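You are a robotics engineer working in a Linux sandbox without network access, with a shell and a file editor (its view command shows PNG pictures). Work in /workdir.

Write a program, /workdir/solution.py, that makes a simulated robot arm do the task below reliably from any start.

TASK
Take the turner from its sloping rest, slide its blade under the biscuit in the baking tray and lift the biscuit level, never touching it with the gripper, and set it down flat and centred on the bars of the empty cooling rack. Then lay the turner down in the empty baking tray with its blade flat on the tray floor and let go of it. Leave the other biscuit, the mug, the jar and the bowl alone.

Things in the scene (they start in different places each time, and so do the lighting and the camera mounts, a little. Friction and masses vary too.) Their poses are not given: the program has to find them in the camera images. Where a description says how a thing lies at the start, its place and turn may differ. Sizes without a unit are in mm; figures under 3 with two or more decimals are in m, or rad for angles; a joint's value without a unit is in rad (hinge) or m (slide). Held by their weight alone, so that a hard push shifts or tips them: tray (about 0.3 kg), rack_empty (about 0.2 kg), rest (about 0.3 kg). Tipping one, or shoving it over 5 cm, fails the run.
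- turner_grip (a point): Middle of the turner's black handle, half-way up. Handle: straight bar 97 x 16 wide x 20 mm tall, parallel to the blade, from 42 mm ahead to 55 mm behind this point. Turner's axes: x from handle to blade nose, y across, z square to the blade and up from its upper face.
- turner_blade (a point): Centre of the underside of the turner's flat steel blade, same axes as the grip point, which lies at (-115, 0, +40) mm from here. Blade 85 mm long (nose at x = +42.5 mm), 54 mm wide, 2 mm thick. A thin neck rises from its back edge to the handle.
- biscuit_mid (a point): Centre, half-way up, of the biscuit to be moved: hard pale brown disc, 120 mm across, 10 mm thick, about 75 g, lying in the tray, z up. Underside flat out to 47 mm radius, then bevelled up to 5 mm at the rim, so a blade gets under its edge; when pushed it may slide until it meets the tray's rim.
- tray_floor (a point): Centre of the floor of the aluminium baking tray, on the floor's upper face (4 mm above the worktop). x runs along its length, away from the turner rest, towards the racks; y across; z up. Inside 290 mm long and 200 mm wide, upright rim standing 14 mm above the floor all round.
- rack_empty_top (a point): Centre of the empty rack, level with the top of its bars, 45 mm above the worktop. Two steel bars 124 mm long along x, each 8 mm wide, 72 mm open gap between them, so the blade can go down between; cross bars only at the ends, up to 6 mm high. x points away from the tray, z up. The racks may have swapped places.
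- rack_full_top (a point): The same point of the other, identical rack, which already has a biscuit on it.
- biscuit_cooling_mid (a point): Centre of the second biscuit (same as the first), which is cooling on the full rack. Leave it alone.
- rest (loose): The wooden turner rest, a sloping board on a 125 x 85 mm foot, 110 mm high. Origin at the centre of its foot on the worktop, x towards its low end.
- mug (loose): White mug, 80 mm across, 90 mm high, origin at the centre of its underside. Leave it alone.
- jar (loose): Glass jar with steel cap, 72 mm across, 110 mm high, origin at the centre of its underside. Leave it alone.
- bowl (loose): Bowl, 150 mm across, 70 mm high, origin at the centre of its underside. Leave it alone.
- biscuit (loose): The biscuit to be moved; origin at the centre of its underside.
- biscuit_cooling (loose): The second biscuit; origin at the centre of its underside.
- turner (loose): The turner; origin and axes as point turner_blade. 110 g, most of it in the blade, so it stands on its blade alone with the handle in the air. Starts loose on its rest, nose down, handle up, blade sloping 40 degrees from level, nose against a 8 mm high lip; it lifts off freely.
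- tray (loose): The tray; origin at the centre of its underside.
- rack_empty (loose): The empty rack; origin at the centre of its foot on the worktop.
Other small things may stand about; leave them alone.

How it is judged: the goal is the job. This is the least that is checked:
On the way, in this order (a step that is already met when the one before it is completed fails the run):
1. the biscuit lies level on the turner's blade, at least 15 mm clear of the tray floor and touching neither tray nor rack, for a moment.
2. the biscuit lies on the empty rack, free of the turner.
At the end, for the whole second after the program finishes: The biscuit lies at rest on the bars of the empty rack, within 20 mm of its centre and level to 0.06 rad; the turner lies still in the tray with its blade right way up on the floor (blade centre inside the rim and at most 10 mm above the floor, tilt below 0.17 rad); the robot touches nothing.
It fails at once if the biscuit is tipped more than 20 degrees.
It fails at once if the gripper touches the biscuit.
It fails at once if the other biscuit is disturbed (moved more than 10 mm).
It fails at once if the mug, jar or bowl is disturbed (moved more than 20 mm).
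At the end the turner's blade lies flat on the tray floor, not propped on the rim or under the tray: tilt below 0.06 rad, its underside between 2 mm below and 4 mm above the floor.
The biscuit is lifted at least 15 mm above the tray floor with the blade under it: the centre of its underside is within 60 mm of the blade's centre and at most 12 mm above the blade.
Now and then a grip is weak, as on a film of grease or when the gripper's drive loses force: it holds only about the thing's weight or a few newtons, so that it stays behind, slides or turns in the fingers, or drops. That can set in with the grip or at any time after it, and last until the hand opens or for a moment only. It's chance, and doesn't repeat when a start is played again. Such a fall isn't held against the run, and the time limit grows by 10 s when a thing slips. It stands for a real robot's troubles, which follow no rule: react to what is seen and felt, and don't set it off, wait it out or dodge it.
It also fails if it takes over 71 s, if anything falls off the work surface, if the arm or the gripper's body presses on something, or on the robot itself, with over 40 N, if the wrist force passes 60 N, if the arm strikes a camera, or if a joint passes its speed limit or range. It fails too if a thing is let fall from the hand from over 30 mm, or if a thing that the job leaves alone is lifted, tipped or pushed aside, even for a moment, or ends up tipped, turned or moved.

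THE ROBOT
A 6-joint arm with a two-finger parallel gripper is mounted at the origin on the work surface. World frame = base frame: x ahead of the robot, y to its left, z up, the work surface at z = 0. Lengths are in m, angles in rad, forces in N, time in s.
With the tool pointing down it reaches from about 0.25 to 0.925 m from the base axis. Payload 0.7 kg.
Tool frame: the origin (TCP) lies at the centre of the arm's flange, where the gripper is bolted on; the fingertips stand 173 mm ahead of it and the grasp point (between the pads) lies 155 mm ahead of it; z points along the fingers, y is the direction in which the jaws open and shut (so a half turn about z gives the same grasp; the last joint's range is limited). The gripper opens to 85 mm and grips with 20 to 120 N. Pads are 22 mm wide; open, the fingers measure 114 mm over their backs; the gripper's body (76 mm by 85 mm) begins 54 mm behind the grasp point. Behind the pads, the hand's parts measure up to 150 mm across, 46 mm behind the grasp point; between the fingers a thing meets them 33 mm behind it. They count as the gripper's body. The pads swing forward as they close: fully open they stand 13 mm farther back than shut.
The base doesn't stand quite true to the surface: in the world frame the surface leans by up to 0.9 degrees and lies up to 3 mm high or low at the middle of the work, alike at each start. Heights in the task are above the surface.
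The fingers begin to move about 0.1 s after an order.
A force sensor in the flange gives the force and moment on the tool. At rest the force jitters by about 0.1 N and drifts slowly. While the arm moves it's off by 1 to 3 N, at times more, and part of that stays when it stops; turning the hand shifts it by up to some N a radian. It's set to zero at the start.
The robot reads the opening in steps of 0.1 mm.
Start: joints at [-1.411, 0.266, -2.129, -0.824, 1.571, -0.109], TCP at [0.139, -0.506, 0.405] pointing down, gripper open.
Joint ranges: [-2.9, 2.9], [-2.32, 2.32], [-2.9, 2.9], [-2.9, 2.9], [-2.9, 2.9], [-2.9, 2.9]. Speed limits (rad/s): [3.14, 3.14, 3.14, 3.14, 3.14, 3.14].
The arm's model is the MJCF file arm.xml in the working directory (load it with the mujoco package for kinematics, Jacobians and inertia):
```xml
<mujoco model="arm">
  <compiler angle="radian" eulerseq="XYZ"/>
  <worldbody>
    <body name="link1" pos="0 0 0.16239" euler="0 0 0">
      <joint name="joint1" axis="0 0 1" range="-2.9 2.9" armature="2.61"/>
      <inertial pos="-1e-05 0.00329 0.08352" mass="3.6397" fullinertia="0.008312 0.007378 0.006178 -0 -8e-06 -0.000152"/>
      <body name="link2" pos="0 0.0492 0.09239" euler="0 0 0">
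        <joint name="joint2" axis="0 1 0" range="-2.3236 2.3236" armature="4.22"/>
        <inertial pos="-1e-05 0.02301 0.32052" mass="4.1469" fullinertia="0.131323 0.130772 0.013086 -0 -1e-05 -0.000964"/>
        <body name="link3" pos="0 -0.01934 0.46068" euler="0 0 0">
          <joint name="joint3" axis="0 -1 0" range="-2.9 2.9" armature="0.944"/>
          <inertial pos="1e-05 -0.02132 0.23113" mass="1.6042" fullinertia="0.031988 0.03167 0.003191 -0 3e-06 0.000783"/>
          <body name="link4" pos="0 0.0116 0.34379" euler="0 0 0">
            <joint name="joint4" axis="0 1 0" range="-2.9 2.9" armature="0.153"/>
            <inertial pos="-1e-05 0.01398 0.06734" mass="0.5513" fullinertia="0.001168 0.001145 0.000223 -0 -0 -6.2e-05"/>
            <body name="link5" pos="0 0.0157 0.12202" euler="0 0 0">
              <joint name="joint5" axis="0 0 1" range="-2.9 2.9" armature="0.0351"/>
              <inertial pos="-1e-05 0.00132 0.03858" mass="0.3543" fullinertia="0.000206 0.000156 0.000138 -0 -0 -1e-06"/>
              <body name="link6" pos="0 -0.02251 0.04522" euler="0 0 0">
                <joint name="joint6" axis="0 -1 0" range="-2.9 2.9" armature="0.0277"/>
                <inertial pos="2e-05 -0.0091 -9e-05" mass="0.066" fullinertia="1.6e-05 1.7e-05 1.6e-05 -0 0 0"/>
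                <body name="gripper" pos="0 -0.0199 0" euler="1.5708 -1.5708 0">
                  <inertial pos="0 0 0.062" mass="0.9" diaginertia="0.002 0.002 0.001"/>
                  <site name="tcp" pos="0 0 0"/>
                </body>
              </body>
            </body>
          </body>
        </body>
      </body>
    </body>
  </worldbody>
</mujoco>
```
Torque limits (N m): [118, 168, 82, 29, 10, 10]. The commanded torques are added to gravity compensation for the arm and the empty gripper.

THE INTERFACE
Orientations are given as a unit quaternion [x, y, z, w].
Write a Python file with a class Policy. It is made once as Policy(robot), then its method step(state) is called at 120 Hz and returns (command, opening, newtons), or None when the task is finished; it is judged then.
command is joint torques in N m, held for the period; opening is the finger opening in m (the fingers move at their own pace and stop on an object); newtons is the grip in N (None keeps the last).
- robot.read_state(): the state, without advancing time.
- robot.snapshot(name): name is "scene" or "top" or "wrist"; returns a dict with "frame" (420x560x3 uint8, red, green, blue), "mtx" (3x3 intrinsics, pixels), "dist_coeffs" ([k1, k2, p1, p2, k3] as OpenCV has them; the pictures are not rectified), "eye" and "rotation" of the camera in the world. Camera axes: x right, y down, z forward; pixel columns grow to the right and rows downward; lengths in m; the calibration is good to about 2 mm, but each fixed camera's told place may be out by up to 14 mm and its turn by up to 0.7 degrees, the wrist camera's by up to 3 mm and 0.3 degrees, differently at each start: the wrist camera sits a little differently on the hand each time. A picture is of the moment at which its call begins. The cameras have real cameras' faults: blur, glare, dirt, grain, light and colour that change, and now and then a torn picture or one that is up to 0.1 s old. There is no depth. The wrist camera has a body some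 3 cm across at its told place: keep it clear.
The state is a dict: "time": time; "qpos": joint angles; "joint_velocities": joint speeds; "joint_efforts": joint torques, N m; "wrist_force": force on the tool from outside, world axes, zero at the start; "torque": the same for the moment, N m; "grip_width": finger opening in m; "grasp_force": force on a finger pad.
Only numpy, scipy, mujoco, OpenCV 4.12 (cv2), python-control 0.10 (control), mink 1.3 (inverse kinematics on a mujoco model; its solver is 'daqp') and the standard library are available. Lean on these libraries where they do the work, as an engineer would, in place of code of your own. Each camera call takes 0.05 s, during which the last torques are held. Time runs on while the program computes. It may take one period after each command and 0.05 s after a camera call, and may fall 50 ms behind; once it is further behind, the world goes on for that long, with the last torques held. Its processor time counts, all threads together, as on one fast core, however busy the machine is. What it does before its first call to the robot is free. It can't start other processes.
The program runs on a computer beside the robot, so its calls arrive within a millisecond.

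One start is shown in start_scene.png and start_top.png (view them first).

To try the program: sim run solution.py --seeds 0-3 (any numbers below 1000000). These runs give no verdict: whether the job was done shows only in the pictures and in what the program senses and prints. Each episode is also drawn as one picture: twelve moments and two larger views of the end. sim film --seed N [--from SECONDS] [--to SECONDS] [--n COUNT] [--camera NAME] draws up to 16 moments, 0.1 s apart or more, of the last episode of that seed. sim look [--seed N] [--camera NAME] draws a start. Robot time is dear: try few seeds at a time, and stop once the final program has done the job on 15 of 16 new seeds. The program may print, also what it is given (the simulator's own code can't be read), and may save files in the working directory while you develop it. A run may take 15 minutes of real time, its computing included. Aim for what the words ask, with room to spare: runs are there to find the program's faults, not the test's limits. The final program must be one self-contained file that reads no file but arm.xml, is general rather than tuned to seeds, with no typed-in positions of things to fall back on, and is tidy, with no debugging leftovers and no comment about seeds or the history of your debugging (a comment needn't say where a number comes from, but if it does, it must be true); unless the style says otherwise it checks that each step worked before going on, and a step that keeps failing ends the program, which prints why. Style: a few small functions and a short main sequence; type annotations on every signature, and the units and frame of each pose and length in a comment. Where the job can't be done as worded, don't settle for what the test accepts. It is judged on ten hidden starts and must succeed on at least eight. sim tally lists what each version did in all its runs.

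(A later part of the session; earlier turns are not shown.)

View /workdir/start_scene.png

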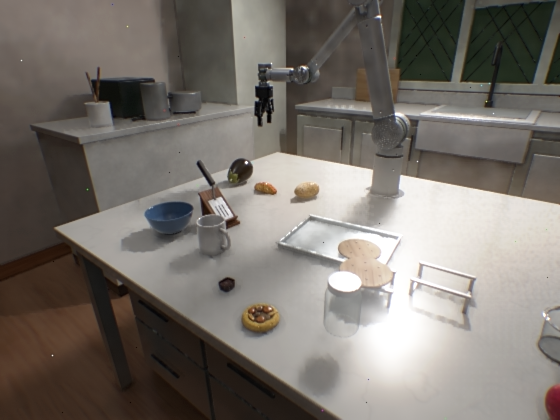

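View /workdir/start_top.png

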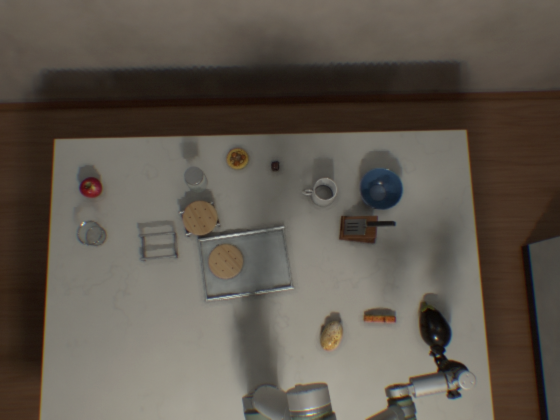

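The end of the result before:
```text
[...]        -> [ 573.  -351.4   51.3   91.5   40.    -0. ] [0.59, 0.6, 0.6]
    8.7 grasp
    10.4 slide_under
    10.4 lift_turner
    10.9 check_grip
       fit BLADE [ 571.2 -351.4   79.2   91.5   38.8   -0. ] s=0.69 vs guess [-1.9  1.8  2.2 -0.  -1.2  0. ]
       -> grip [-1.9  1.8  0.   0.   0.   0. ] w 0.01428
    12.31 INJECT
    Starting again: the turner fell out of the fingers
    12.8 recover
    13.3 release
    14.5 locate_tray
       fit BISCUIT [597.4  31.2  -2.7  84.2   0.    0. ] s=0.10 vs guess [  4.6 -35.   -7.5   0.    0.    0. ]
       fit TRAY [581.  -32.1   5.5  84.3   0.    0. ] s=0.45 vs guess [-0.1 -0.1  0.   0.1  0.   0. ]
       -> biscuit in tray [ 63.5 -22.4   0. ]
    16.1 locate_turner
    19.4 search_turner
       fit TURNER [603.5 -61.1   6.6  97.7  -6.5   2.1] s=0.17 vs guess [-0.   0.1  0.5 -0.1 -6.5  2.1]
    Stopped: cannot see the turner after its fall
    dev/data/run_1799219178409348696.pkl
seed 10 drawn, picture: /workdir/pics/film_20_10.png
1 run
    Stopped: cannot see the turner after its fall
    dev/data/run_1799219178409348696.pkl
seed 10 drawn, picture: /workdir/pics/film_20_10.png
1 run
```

```bash
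cd /workdir; python dev/show.py 8409348696; sim film --seed 10 --from 12.3 --to 13.8 --n 16 --camera scene
```

View /workdir/m.png

View /workdir/pics/film_20_10.png

```text
picture: /workdir/pics/part_3_10.png
```

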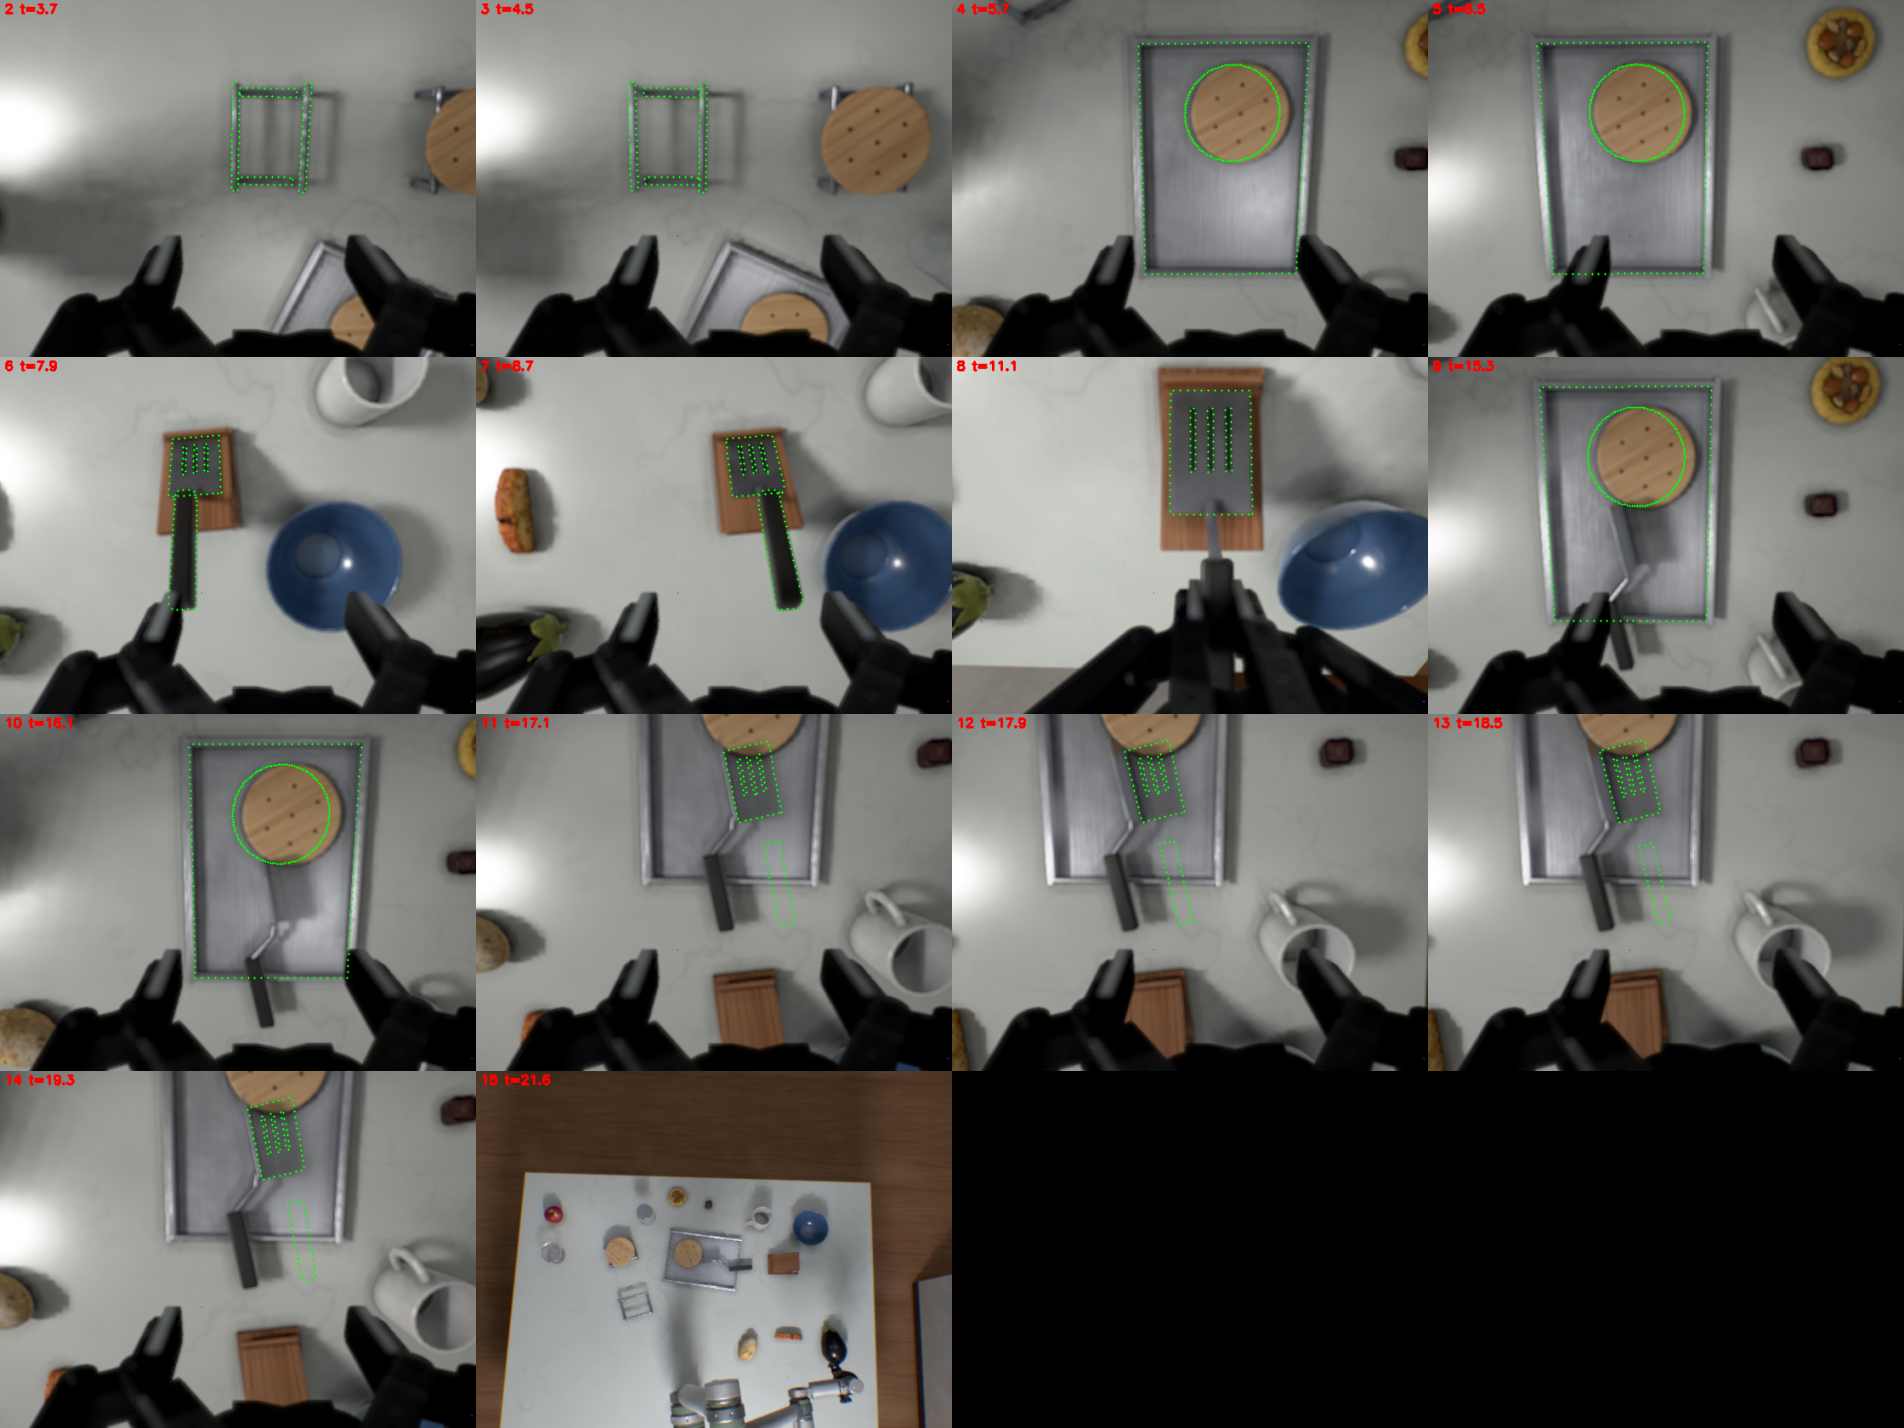

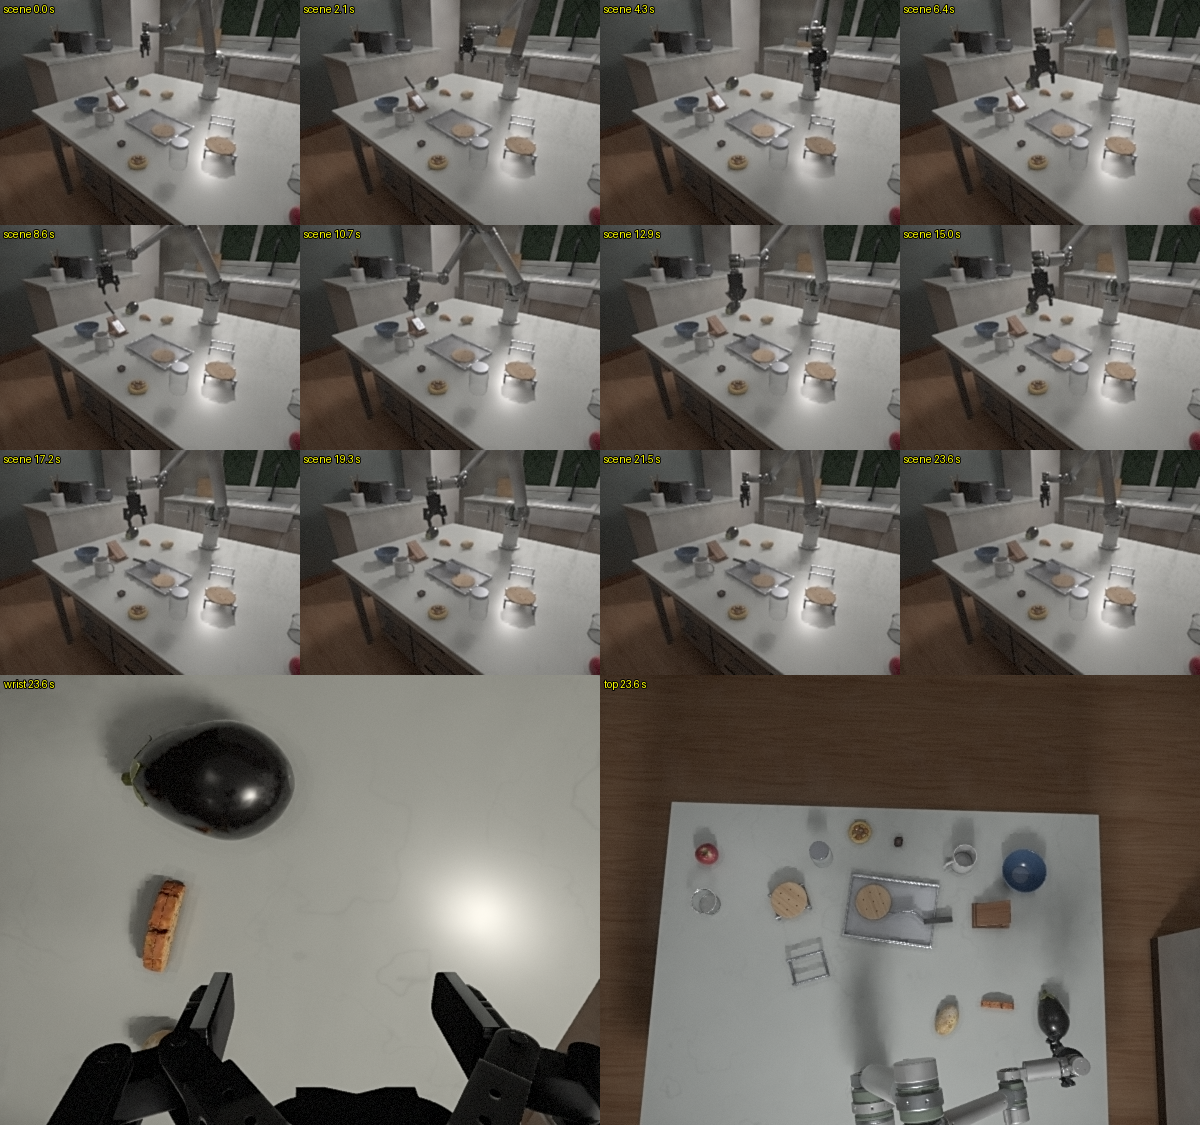

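```bash
cd /workdir; sed -n '60,105p;215,800p' solution.py; awk 'length>120{print FILENAME": "FNR": "length}' solution.py; python -m pyflakes solution.py
```

```text


def box(xs: Sequence[float], ys: Sequence[float], zs: Sequence[float]) -> Array:
    """Corners (m) of a box or rectangle given by its limits in mm."""
    return np.array(list(product(xs, ys, zs))) / 1000


# Outlines: any contrast, darker inside than outside, or browner inside than outside.
PLAIN, DARK, BROWN = range(3)
BLADE: Model = [(PLAIN, box((-42.5, 42.5), (-27, 27), [2]))] + [
    (DARK, box((-14, 30), (y - 1.8, y + 1.8), [2])) for y in (-12, 0, 12)]
HANDLE: Model = [(DARK, np.vstack([box((-169, -74), (-8, 8), (34, 46)), box((-168, -75), (-4, 4), (30, 50))]))]
TURNER: Model = BLADE + HANDLE  # origin: centre of the blade's underside
TRAY: Model = [(DARK, box((-144, 144), (-99.5, 99.5), [14]))]  # inner edge of the rim; origin: centre of the floor
TRAY_AFAR: Model = [(PLAIN, box((-144, 144), (-95, 95), [14])), (PLAIN, box((-150, 150), (-105, 105), [14]))]
RACK: Model = [(PLAIN, box((-62, 62), (y - 4, y + 4), [-4])) for y in (-40, 40)] + [  # origin: top centre
    (PLAIN, box((x - 5, x + 5), (-36, 36), [-42])) for x in (-56, 56)]
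BISCUIT: Model = [(BROWN, np.array([(0.06 * np.cos(a), 0.06 * np.sin(a), z)  # origin: centre of the underside
                                    for a in rad(np.arange(0, 360, 10)) for z in (0.005, 0.010)]))]

BISCUIT_RADIUS = 0.060
TRAY_END = 0.145  # x of the far rim, tray frame
STOW_X = 0.10  # x of the nose when the turner is laid down, tray frame
FLOOR_HEIGHT, RACK_HEIGHT = 0.004, 0.045  # above the worktop
REST_PITCH, REST_HEIGHT = rad(40), 0.050  # of a blade lying on the rest, height above the worktop
NOSE = pose(x=0.0425)  # lower edge of the blade's nose, turner frame
HOLD = pose(x=-0.100, z=0.044)  # hand, turner frame
SEAT = 0.015  # how far the nose reaches past the centre of a biscuit that lies just short of the neck
# Hand in the tool frame. The tool leans back so that the wrist camera sees the whole blade.
HAND = pose(z=0.155, roll=np.pi) @ pose(pitch=rad(25))
TURNER_MASS, BISCUIT_MASS = 0.110, 0.075  # kg
OPEN, AJAR, HANDLE_WIDTH = 0.085, 0.045, 0.016  # finger openings
FIRM, LOOSE = 100.0, 20.0  # grip, N
CAMERA_HEIGHT = 0.38  # world z of the wrist camera when it looks at things
TRAVEL_HEIGHT = 0.18  # world z of the bare blade between places
CARRY_HEIGHT = 0.15  # world z of the corners that the laden blade's arch cuts
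MIN_MATCH = 0.25  # least outline score that counts as seen
ATTEMPTS = 4


# ---------------------------------------------------------------- vision

def gradient(channel: Array) -> Array:
    """Gradient per pixel relative to the local brightness, as complex numbers (column + i row)."""
    smooth = cv2.GaussianBlur(channel, (0, 0), 0.9)
    brightness = cv2.GaussianBlur(channel, (0, 0), 5) + 0.15 * float(channel.mean()) + 1
        sample = pose(*view.unproject(column, row, z), yaw, pitch)
        outline = view.outline(model, sample, 64)
        total = np.zeros(shape, np.float32)
        for kind, pixel, normal in zip(outline[0], *view.expected(outline, sample)):
            top, left = round(pixel.imag) - row + pad, round(pixel.real) - column + pad
            for plane, weight in zip(planes[2 * kind:], (normal.real, normal.imag)):
                cv2.scaleAdd(plane[top:top + shape[0], left:left + shape[1]], float(weight), total, total)
        best_yaw[total > best] = yaw
        best = np.maximum(best, total)
    peaks = []
    for _ in range(100):
        column, row = cv2.minMaxLoc(best)[3]
        cv2.circle(best, (column, row), 12, 0, cv2.FILLED)
        peak = pose(*view.unproject(column, row, z), best_yaw[row, column], pitch)
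        if peak[0, 3] > 0.2 and np.hypot(*peak[:2, 3]) < 0.9 and allowed(peak):
            peaks.append(peak)
    level = pose(pitch=-pitch)
    found = [fit([view], model, peak, (0.012, 0.012, 0, 0, 0, 0.08), level, 20) for peak in peaks[:3]]
    return sorted(found, key=score_of, reverse=True)


# ---------------------------------------------------------------- arm

class Arm:
    """Computed-torque servo with Cartesian moves, the gripper, the wrist sensor and the cameras."""

    PERIOD = 1 / 120
    KP, KD, KI = 1600.0, 65.0, 8000.0  # per unit of inertia
    DRY = np.array([6.8, 9.4, 4.35, 1.05, 0.5, 0.52])  # joint friction, N m
    VISCOUS = np.array([3.7, 7.5, 2.6, 0.4, 0.3, 0.29])  # N m s
    TORQUE_LIMIT = np.array([118, 168, 82, 29, 10, 10])  # N m
    BUMP = 20.0  # N, rise of the wrist force within a third of a second
    JOINT_SPEED, JOINT_RANGE = 2.2, np.array([2.86, 2.28, 2.86, 2.86, 2.86, 2.86])  # rad/s, rad

    def __init__(self, robot: Any) -> None:
        self.model = mujoco.MjModel.from_xml_path("arm.xml")
        self.model.opt.gravity[:] = 0  # the robot compensates for its own weight
        self.data = mujoco.MjData(self.model)
        self.solver, self.task = mink.Configuration(self.model), mink.FrameTask("tcp", "site", 1.0, 1.0)
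        self.robot = robot
        self.wrenches: deque[Array] = deque(maxlen=40)  # latest force (N) and moment (N m), world axes
        self.sense(robot.read_state())
        self.target = np.array(self.state["qpos"])  # joint set point
        self.integral = np.zeros(6)
        self.opening, self.newtons = OPEN, FIRM
        self.load = 0.0  # kg held at the blade
        self.grip = inv(HOLD)  # turner, hand frame
        self.home = self.hand()  # world

    def sense(self, state: dict[str, Any]) -> None:
        self.state = state
        self.wrenches.append(np.r_[state["wrist_force"], state["torque"]])

    def hand(self, joints: Array | None = None) -> Array:
        """Pose (world) of the hand at the given or the measured joint angles."""
        self.data.qpos[:] = self.state["qpos"] if joints is None else joints
        mujoco.mj_kinematics(self.model, self.data)
        tool = np.eye(4)
        tool[:3, :3], tool[:3, 3] = self.data.site_xmat[0].reshape(3, 3), self.data.site_xpos[0]
        return tool @ HAND

    def nose(self) -> Array:
        """Pose (world) of the held turner's nose."""
        return self.hand() @ self.grip @ NOSE

    def nose_moment(self, samples: int) -> float:
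        """Mean of the latest wrist moments (N m) in the sense that lifts the nose."""
        return -np.mean(list(self.wrenches)[-samples:], axis=0)[3:] @ self.hand()[:3, 1]

    def pressing(self, newtons: float) -> Callable[[], bool]:
        """A test for the upward wrist force having grown by so many N from now."""
        base = np.mean(self.wrenches, axis=0)[2]
        return lambda: self.wrenches[-1][2] - base > newtons

    def support(self) -> Array:
        """Joint torques (N m) that bear the load and no more."""
        blade = (self.hand() @ self.grip)[:3, 3]  # m, world
        mujoco.mj_comPos(self.model, self.data)
        jacobian = np.zeros((3, 6))
        mujoco.mj_jac(self.model, self.data, jacobian, None, blade, self.model.site_bodyid[0])
        return jacobian[2] * self.load * 9.81

    def servo(self, speed: Array, acceleration: Array) -> Array:
        """Joint torques (N m) that follow the set point."""
        error = self.target - self.state["qpos"]
        self.integral = np.clip(self.integral + error * self.PERIOD, -4e-4, 4e-4)
        self.data.qpos[:], self.data.qvel[:] = self.state["qpos"], speed
        self.data.qacc[:] = (acceleration + self.KP * error + self.KI * self.integral
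                             + self.KD * (speed - self.state["joint_velocities"]))
        mujoco.mj_inverse(self.model, self.data)
        friction = 0.9 * self.DRY * np.tanh((speed + 10 * error) / 0.005) + self.VISCOUS * speed
        return np.clip(self.data.qfrc_inverse + friction + self.support(), -self.TORQUE_LIMIT, self.TORQUE_LIMIT)

    def wait(self, seconds: float) -> Motion:
        """Stand still, and leave the joints to their friction at the end, so that it is safe to compute."""
        end = self.state["time"] + seconds
        while self.state["time"] < end:
            yield self.servo(np.zeros(6), np.zeros(6))
        yield self.support()

    def plan(self, goals: Sequence[Array], point: Array, speed: float, accel: float) -> tuple[CubicSpline, float]:
        """Joint path over the time fraction 0..1, and its duration (s), for the arguments of `move`."""
        keys = np.array([coords(goal) for goal in [self.hand(self.target) @ point, *goals]])
        keys[:, 3] = [np.arctan2(y, x) + twist(x, y, yaw) for x, y, _, yaw, _, _ in keys]
        degree = min(3, len(goals))
        knots = np.r_[[0] * degree, np.linspace(0, 1, len(keys) - degree + 1), [1] * degree]
        times = np.linspace(0, 1, 16 + 6 * len(goals))
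        stations = BSpline(knots, keys, degree)(times ** 3 * (10 - 15 * times + 6 * times ** 2))
        self.solver.update(self.target)
        path = CubicSpline(times, [self.reach(pose(*station) @ inv(point)) for station in stations], bc_type="clamped")
        travel = CubicSpline(times, stations * [1, 1, 1, 0.15, 0.15, 0.15], bc_type="clamped")  # m; turns at 0.15 m
        return path, max(0.2, np.abs(path(times, 1)).max() / self.JOINT_SPEED,
                         np.linalg.norm(travel(times, 1), axis=1).max() / speed,
                         np.sqrt(np.linalg.norm(travel(times, 2), axis=1).max() / accel))

    def reach(self, hand: Array) -> Array:
        """Joint angles for a hand pose (world), continuing from the last solution."""
        self.task.set_target(mink.SE3.from_matrix(hand @ inv(HAND)))
        for _ in range(10):
            self.solver.integrate_inplace(mink.solve_ik(self.solver, [self.task], 1, "daqp", 1e-6, limits=[]), 1)
            if np.abs(self.task.compute_error(self.solver)).max() < 1e-6 and all(abs(self.solver.q) < self.JOINT_RANGE):
                return self.solver.q
        raise Failure(f"the arm cannot reach {coords(hand).round(2)}")

    def move(self, *goals: Array, point: Array = np.eye(4), speed: float = 0.7, accel: float = 2.0,
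             until: Callable[[], bool] = lambda: False) -> Motion:
        """Take a point (hand frame) to the last goal (world), on a curve that cuts the corners at the others.

        Keeps within speed (m/s) and accel (m/s^2). Returns whether `until` stopped it early.
        """
        yield self.support()
        path, duration = self.plan(goals, point, speed, accel)
        for _ in range(3):  # lets the clock catch up with the planning
            yield self.support()
        start = self.state["time"]
        while (fraction := (self.state["time"] - start) / duration) < 1:
            self.target = path(fraction)
            self.watch()
            if until():
                self.target = np.array(self.state["qpos"])
                return True
            yield self.servo(path(fraction, 1) / duration, path(fraction, 2) / duration ** 2)
        self.target = path(1.0)
        return False

    def steer(self, *goals: Array, **options: Any) -> Motion:
        """Move the held turner's nose through goals (world)."""
        return (yield from self.move(*goals, point=self.grip @ NOSE, **options))

    def holding(self) -> bool:
        """Whether the handle is still between the fingers."""
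        return self.load > 0 and self.state["grip_width"] > HANDLE_WIDTH / 2

    def watch(self) -> None:
        """Raise Mishap if the fingers have lost the handle or the wrist force jumps."""
        if self.load and not self.holding():
            raise Mishap("the turner fell out of the fingers")
        forces = np.array(self.wrenches)[:, :3]
        if np.linalg.norm(forces[-3:].mean(axis=0) - forces[:10].mean(axis=0)) > self.BUMP:
            raise Mishap("the hand bumped into something")

    def halt(self) -> Motion:
        """Come to rest after an interrupted move."""
        for _ in range(20):
            self.target = np.array(self.state["qpos"])
            yield self.servo(0.8 * np.array(self.state["joint_velocities"]), np.zeros(6))
        yield from self.wait(0.35)

    def fingers(self, opening: float) -> Motion:
        """Order an opening (m) and wait until the fingers have stopped."""
        self.opening, before = opening, np.inf
        yield from self.wait(0.15)
        while abs(self.state["grip_width"] - before) > 0.0003:
            before = self.state["grip_width"]
            yield from self.wait(0.1)

    def snap(self, camera: str) -> Motion:
        """Return a View, taken after standing still for longer than a picture can be old."""
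        yield from self.wait(0.15)
        view = View(self.robot.snapshot(camera))
        yield self.support()
        return view


# ---------------------------------------------------------------- finding things

@dataclass
class Scene:
    """What is known of the things. All poses are in the world frame unless marked."""

    camera: Array  # wrist camera, hand frame
    tray: Array
    biscuit: Array
    rack: Array
    rack_candidates: list[Array]  # as seen from afar, likeliest first
    turner: Array  # where it lies, or lay before it was lifted
    delivered: bool = False  # the biscuit is on the rack


def best_of(found: Sequence[tuple[Array, float]], name: str) -> Array:
    """Pose (world) with the best score, if that is good enough."""
    where, score = max(found, key=score_of, default=(None, 0))
    if score < MIN_MATCH:
        raise Failure(f"cannot see the {name}")
    return where


def in_tray(tray: Array, thing: Array, margin: float = 0) -> bool:
    """Whether a thing's origin is within the rim widened by a margin (m); poses in the world frame."""
    return bool(np.all(np.abs((inv(tray) @ thing)[:2, 3]) < np.array([TRAY_END, 0.1]) + margin))


def overview(arm: Arm) -> Motion:
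    """Return a Scene with rough poses from the top camera."""
    wrist = yield from arm.snap("wrist")
    camera = inv(arm.hand()) @ wrist.camera
    for _ in range(ATTEMPTS):
        top = yield from arm.snap("top")
        try:
            return rough_scene(top, camera)
        except Failure as failure:
            reason = failure
    raise reason


def rough_scene(top: View, camera: Array) -> Scene:
    """Find the things in an overhead view; camera is the wrist camera in the hand frame."""
    biscuits = [where for where, score in scan(top, BISCUIT, 0.02, [0])[:2] if score > 1.5 * MIN_MATCH]
    tray = best_of(scan(top, TRAY_AFAR, FLOOR_HEIGHT, rad(np.arange(0, 180, 4))), "tray")
    inside = [where for where in biscuits if in_tray(tray, where)]
    outside = [where for where in biscuits if not in_tray(tray, where)]
    if not inside or not outside:
        raise Failure("cannot see both biscuits")
    if (inv(tray) @ outside[0])[0, 3] < 0:  # the tray's x points towards the racks
        tray = tray @ pose(yaw=np.pi)

    def vacant(where: Array) -> bool:
        return ((inv(tray) @ where)[0, 3] > 0 and not in_tray(tray, where, 0.03)
                and np.linalg.norm((where - outside[0])[:2, 3]) > 0.1)

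    heading = coords(tray)[3]
    racks = scan(top, RACK, RACK_HEIGHT, heading + rad(np.arange(-45, 46, 5)), allowed=vacant)
    turner = best_of(scan(top, TURNER, REST_HEIGHT, heading + rad(np.arange(-55, 56, 5)), REST_PITCH), "turner")
< truncated lines 290-324 >
...N_MATCH:
            break
    scene.rack = best_of(found, "empty rack from close by")


def locate_tray(arm: Arm, scene: Scene) -> Motion:
    """Refine the poses of the tray and, until it is delivered, of the biscuit, which gives the floor's height."""
    for _ in range(2):
        views = yield from stereo(arm, scene, scene.tray @ pose(x=0.03))
        if not scene.delivered:
            guesses = [scene.tray @ pose(x, y) for x in (-0.04, 0.06) for y in (-0.025, 0.025)]
            found = [fit(views, BISCUIT, guess, (0.055, 0.035, 0.012, 0, 0, 0), effort=35) for guess in guesses]
            scene.biscuit, score = max(found, key=score_of)
            if score < MIN_MATCH:
                continue
            if not covered(scene, scene.turner):
                scene.tray = at_height(scene.tray, scene.biscuit[2, 3])
        tray, score = fit(views, TRAY, scene.tray, (0.04, 0.04, 0, 0, 0, 0.1), effort=60)
        if score > MIN_MATCH:
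            scene.tray = tray
            return
    raise Failure("cannot see the tray" if scene.delivered else "cannot see the biscuit in the tray")


def covered(scene: Scene, turner: Array) -> bool:
    """Whether the blade of a turner (pose, world) reaches under the biscuit."""
    x, y, z = (inv(turner @ NOSE) @ scene.biscuit)[:3, 3]
    return bool(np.hypot(x, y) < BISCUIT_RADIUS and z > -0.012)


def search_turner(arm: Arm, scene: Scene) -> Motion:
    """Find a fallen turner roughly with the top camera, with the arm out of the way."""
    yield from arm.move(arm.home)
    top = yield from arm.snap("top")
    yaws = rad(np.arange(0, 360, 6))
    found = scan(top, TURNER, FLOOR_HEIGHT, yaws) + scan(top, TURNER, REST_HEIGHT, yaws, REST_PITCH)
    scene.turner = best_of(found, "turner after its fall")


def locate_turner(arm: Arm, scene: Scene) -> Motion:
    """Refine the pose of the turner; search for it if it is not where it was left."""
    middle = pose(x=-0.055, z=0.015)  # turner frame
    for retry in (False, True):
        if retry:
            yield from search_turner(arm, scene)
        model, roll = (HANDLE, 0) if covered(scene, scene.turner) else (TURNER, 0.35)  # a handle alone shows no roll
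        found, score, views = yield from measure(arm, scene, model, scene.turner, (0.04, 0.04, 0.025, 0, 0, 0.25), middle)
        askew, askew_score = fit(views, model, found, (0.012, 0.012, 0.02, roll, 0.35, 0.1), middle, 50)
        if max(score, askew_score) > 1.3 * MIN_MATCH:
            as_expected = askew_score < 1.2 * score and abs((found - scene.turner)[2, 3]) < 0.010
            scene.turner = found if as_expected else askew
            return
    raise Failure("cannot see the turner lying right way up")


def stowed(scene: Scene) -> bool:
    """Whether the whole blade lies flat on the tray floor."""
    turner = inv(scene.tray) @ scene.turner  # tray frame
    inside = all(in_tray(scene.tray, scene.turner @ pose(*corner), -0.005) for corner in BLADE[0][1])
    return bool(inside and abs(turner[2, 3]) < 0.01 and turner[2, 2] > np.cos(rad(3)))


# ---------------------------------------------------------------- handling the turner

def check_force(arm: Arm) -> None:
    """Raise Mishap if the fingers press much less than ordered."""
    if arm.state["grasp_force"] < FIRM / 2:
        raise Mishap("the grip has gone weak")


def check_grip(arm: Arm) -> Motion:
    """Measure where the bare blade is in the hand; raise Mishap if it has turned, slid or gone.

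    One picture tells depth less well than the grasp does, so only the blade's x and y are adopted.
    """
    for _ in range(2):
        view = yield from arm.snap("wrist")
        check_force(arm)
        hand = arm.hand()
        seen, score = fit([view], BLADE, hand @ inv(HOLD), (0.008, 0.006, 0, 0, 0.03, 0), HOLD, 30)
        _, slipped_score = fit([view], BLADE, hand @ inv(HOLD), (0.025, 0.008, 0, 0, 0.3, 0), HOLD)
        if score > max(1.2 * MIN_MATCH, 0.9 * slipped_score):
            arm.grip = inv(HOLD) @ pose(*(HOLD @ inv(hand) @ seen)[:2, 3])
            return
    raise Mishap("the turner has slipped in the fingers")


def backed_off(hand: Array, distance: float) -> Array:
    """A hand pose (world) drawn back along the fingers by a distance (m)."""
    return hand @ inv(HAND) @ pose(z=-distance) @ HAND


def grasp(arm: Arm, scene: Scene) -> Motion:
    """Close the fingers on the handle."""
    hold = scene.turner @ HOLD
    arm.opening, arm.newtons, arm.grip = AJAR, FIRM, inv(HOLD)
    yield from arm.move(backed_off(hold, 0.09), backed_off(hold, 0.05), hold, speed=0.35, accel=1.5)
    yield from arm.fingers(0)
    if abs(arm.state["grip_width"] - HANDLE_WIDTH) > 0.005:
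        raise Mishap("the fingers missed the handle")
    arm.load = TURNER_MASS


def release(arm: Arm) -> Motion:
    """Open the fingers and back the hand away from the handle."""
    arm.load = 0.0
    yield from arm.fingers(AJAR)
    yield from arm.move(backed_off(arm.hand(), 0.05), pose(z=0.05) @ backed_off(arm.hand(), 0.05), speed=0.4)
    arm.opening = OPEN


def lift_turner(arm: Arm) -> Motion:
    """Lift the turner a little, see that it comes along, then take it up to travelling height."""
    yield from arm.move(pose(z=0.025) @ arm.hand(), speed=0.1)
    yield from check_grip(arm)
    x, y, _, yaw, _, _ = coords(arm.nose())
    yield from arm.steer(pose(z=0.06) @ arm.nose(), pose(x, y, TRAVEL_HEIGHT, yaw, rad(15)))


def touch_down(arm: Arm, depth: float, moment: float) -> Motion:
    """Lower the hand by at most depth (m) until the nose-up moment grows by moment (N m).

    Returns the moment (N m) felt before the touch, or None if there was no touch.
    """
    yield from arm.wait(0.2)
    base = arm.nose_moment(15)
    touched = yield from arm.move(pose(z=-depth) @ arm.hand(), speed=0.022,
                                  until=lambda: arm.nose_moment(5) - base > moment)
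    return base if touched else None


def land_nose(arm: Arm, spot: Array) -> Motion:
    """Carry the bare turner over and bring its nose to just touch the tray floor at a spot (world)."""
    yield from arm.steer(at_height(spot, TRAVEL_HEIGHT), at_height(spot, TRAVEL_HEIGHT), pose(z=0.10) @ spot)
    yield from check_grip(arm)
    base = arm.nose_moment(15)
    if (yield from arm.steer(pose(z=0.013) @ spot, speed=0.25, until=lambda: arm.nose_moment(3) - base > 0.45)):
        raise Mishap("the blade met something too soon")
    base = yield from touch_down(arm, 0.024, 0.18)
    if base is None:
        raise Mishap("the blade did not meet the tray floor")
    yield from arm.move(pose(z=0.002) @ arm.hand(), speed=0.005, until=lambda: arm.nose_moment(4) - base < 0.06)


def lay_down(arm: Arm, scene: Scene) -> Motion:
    """Lay the blade flat on the tray floor, with the handle inside the rim too, and let go."""
    spot = scene.tray @ pose(x=STOW_X)
    yield from land_nose(arm, spot @ pose(pitch=rad(1.5)))
    scene.turner = spot @ inv(NOSE)
    yield from release(arm)


# ---------------------------------------------------------------- handling the biscuit

def see_biscuit(arm: Arm) -> Motion:
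    """Return the position (m, turner frame) of the biscuit on or just ahead of the blade."""
    for _ in range(2):
        view = yield from arm.snap("wrist")
        turner = arm.hand() @ arm.grip
        guess = turner @ NOSE @ pose(z=-0.012)
        seen, score = fit([view], BISCUIT, guess, (0.045, 0.03, 0.03, 0, 0, 0), effort=60)
        if score > 0.8 * MIN_MATCH:
            return (inv(turner) @ seen)[:3, 3]
    raise Mishap("the biscuit is not on the blade")


def slide_under(arm: Arm, scene: Scene) -> Motion:
    """Put the nose down behind the biscuit, handle high, and level the blade out while pushing it under.

    The biscuit may slide to the far rim first, so the push goes on until it is seen to be seated.
    """
    x, y = (inv(scene.tray) @ scene.biscuit)[:2, 3]  # tray frame
    edge, end = x - BISCUIT_RADIUS, max(x, TRAY_END - BISCUIT_RADIUS - 0.002) + SEAT
    push = [(end, 0.0012, 2)]  # the nose's x (m, tray frame), height over the floor (m) and pitch (degrees)
    if not covered(scene, scene.turner):
        yield from lift_turner(arm)
        yield from land_nose(arm, scene.tray @ pose(edge - 0.008, y, pitch=rad(20)))
        push = [(edge + 0.008, 0.0004, 15), (edge + 0.030, 0.0005, 4)] + push
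    floor = at_height(scene.tray, arm.nose()[2, 3])
    for _ in range(3):
        yield from arm.steer(*[floor @ pose(ahead, y, up, pitch=rad(pitch)) for ahead, up, pitch in push], speed=0.1)
        short = (yield from see_biscuit(arm))[0] + SEAT - NOSE[0, 3]
        if short < 0.002:
            return
        end += min(short, 0.010)
        push = [(end, 0.0012, 2)]
    raise Mishap("the blade did not get under the biscuit")


def lift_biscuit(arm: Arm, scene: Scene) -> Motion:
    """Draw the biscuit clear of the rim and lift it level; return its position (m, turner frame)."""
    check_force(arm)
    x, y, z = (inv(scene.tray) @ arm.nose())[:3, 3]  # tray frame
    arm.load = TURNER_MASS + BISCUIT_MASS
    yield from arm.steer(*[scene.tray @ pose(x - 0.010, 0.8 * y, z + up) for up in (0.004, 0.004, 0.022)],
                         speed=0.08, accel=0.4)
    offset = yield from see_biscuit(arm)
    if offset[0] > NOSE[0, 3] - 0.008 or abs(offset[1]) > 0.012 or abs(offset[2]) > 0.008:
        raise Mishap("the biscuit is not lying level on the blade")
    check_force(arm)
    return offset


def over_rack(scene: Scene, offset: Array, height: float) -> Array:
    """Nose pose (world) that holds a biscuit at an offset (m, turner frame) at a height (m) over the rack's centre.

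    Sideways it gives way only a little, because the blade must pass between the bars.
    """
    return scene.rack @ pose(-offset[0], -np.clip(offset[1] / 2, -0.003, 0.003), height) @ NOSE


def carry(arm: Arm, scene: Scene, offset: Array) -> Motion:
    """Carry the biscuit over the rack, level it if the turner has sagged, and return its new offset (m, turner frame)."""
    hover = over_rack(scene, offset, 0.045)
    yield from arm.steer(at_height(arm.nose(), CARRY_HEIGHT), at_height(hover, CARRY_HEIGHT), hover, speed=0.4, accel=0.9)
    now = yield from see_biscuit(arm)
    sag = (offset[2] - now[2]) / (now[0] - HOLD[0, 3])  # rad, about the pads
    if sag < rad(2):
        return now
    arm.grip = pose(pitch=sag) @ arm.grip
    yield from arm.steer(hover, speed=0.1, accel=0.5)
    return (yield from see_biscuit(arm))


def set_on_rack(arm: Arm, scene: Scene, offset: Array) -> Motion:
    """Lower the biscuit, which lies at an offset (m, turner frame), until the bars take its weight."""
    yield from arm.steer(over_rack(scene, offset, 0.012 - offset[2]), speed=0.12, accel=0.8)
    if (yield from touch_down(arm, 0.028, 0.07)) is None:
        raise Mishap("the rack did not take the biscuit's weight")
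    scene.rack = at_height(scene.rack, arm.nose()[2, 3] + 0.003)


def withdraw(arm: Arm, scene: Scene) -> Motion:
    """Dip the blade between the bars and draw it out steeply, to clear whatever stands behind the rack."""
    arm.load = TURNER_MASS
    scene.biscuit, scene.delivered = scene.rack, True
    x, y = (inv(scene.rack) @ arm.nose())[:2, 3]  # rack frame
    # The nose's x and z (m, rack frame) and pitch (degrees).
    way_out = [(x, -0.012, 2), (0.008, -0.026, 13), (-0.008, -0.035, 30), (-0.040, -0.018, 30),
               (-0.080, 0.003, 30), (-0.080, 0.040, 25)]
    yield from arm.steer(*[scene.rack @ pose(ahead, y, up, pitch=rad(pitch))
                           for ahead, up, pitch in way_out if ahead <= x or up > 0], speed=0.2, accel=1.0)


def inspect_rack(arm: Arm, scene: Scene) -> Motion:
    """Rise beside the rack, so that the blade hides little, and note whether the biscuit lies in its middle."""
    side = np.copysign(0.09, (inv(scene.rack) @ scene.tray)[1, 3])  # m, rack frame
    yield from arm.steer(at_height(arm.nose(), TRAVEL_HEIGHT), at_height(scene.rack @ pose(0.02, side), TRAVEL_HEIGHT))
    for _ in range(3):
        view = yield from arm.snap("wrist")
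        seen, score = fit([view], BISCUIT, scene.rack, (0.04, 0.04, 0.02, 0, 0, 0))
        x, y, z = (inv(scene.rack) @ seen)[:3, 3]
        scene.delivered = bool(score > MIN_MATCH and np.hypot(x, y) < 0.02 and abs(z) < 0.015)
        if scene.delivered:
            scene.biscuit = seen
            return


def move_biscuit(arm: Arm, scene: Scene) -> Motion:
    """With the turner grasped where it lies, move the biscuit from the tray to the rack."""
    yield from slide_under(arm, scene)
    offset = yield from lift_biscuit(arm, scene)
    offset = yield from carry(arm, scene, offset)
    yield from set_on_rack(arm, scene, offset)
    yield from withdraw(arm, scene)
    yield from inspect_rack(arm, scene)
    if not scene.delivered:
        raise Failure("the biscuit did not stay in the middle of the rack")


# ---------------------------------------------------------------- recovery

def find_slipped_grip(arm: Arm) -> Motion:
    """Measure how far the turner has swung or slid in the fingers; if unseen, it hangs behind them."""
    view = yield from arm.snap("wrist")
    hand = arm.hand()
    guesses = [hand @ pose(pitch=swing) @ inv(HOLD) for swing in rad([-10, 10, 35, 60])]
    seen, score = max((fit([view], BLADE, guess, (0.04, 0.008, 0.008, 0, 0.25, 0), HOLD, 50) for guess in guesses),
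                      key=score_of)
    arm.grip = inv(hand) @ (seen if score > MIN_MATCH else guesses[-1])


def settle(arm: Arm, scene: Scene, spot: Array) -> Motion:
    """With the nose at a spot on the tray floor (world), swing the handle down until the blade is flat.

    The hand turns with it a little; for the rest the handle pivots in a loose grip.
    """
    arm.newtons = LOOSE
    pads = pose(*inv(arm.grip @ NOSE)[:3, 3])  # nose frame
    swing, yaw = coords(arm.grip)[4], coords(spot)[3]
    arc = [pose(*(spot @ pose(z=0.002, pitch=(1 - done) * swing) @ pads)[:3, 3], yaw, -done * min(swing, rad(15)))
           for done in np.linspace(0, 1, 6)]
    scene.turner = spot @ inv(NOSE)
    yield from arm.move(*arc, speed=0.12, accel=0.6, until=arm.pressing(12))


def put_back(arm: Arm, scene: Scene) -> Motion:
    """Bring a turner that has slipped in the fingers to where it can be let go of."""
    nose = arm.nose()
    x, y, z = (inv(scene.rack) @ nose)[:3, 3]  # rack frame
    if np.hypot(x, y) < 0.085:
        if z < 0.02:
            yield from withdraw(arm, scene)
        yield from inspect_rack(arm, scene)
    elif in_tray(scene.tray, nose) and nose[2, 3] < scene.tray[2, 3] + 0.04:
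        x, y, _, yaw, _, _ = coords(nose)
        return (yield from settle(arm, scene, pose(x, y, scene.tray[2, 3], yaw)))
    yield from find_slipped_grip(arm)
    if np.linalg.norm((arm.hand() - scene.turner @ HOLD)[:3, 3]) < 0.035:  # barely lifted: back to where it lay
solution.py: 538: 122
solution.py: 704: 122
solution.py: 706: 122
```

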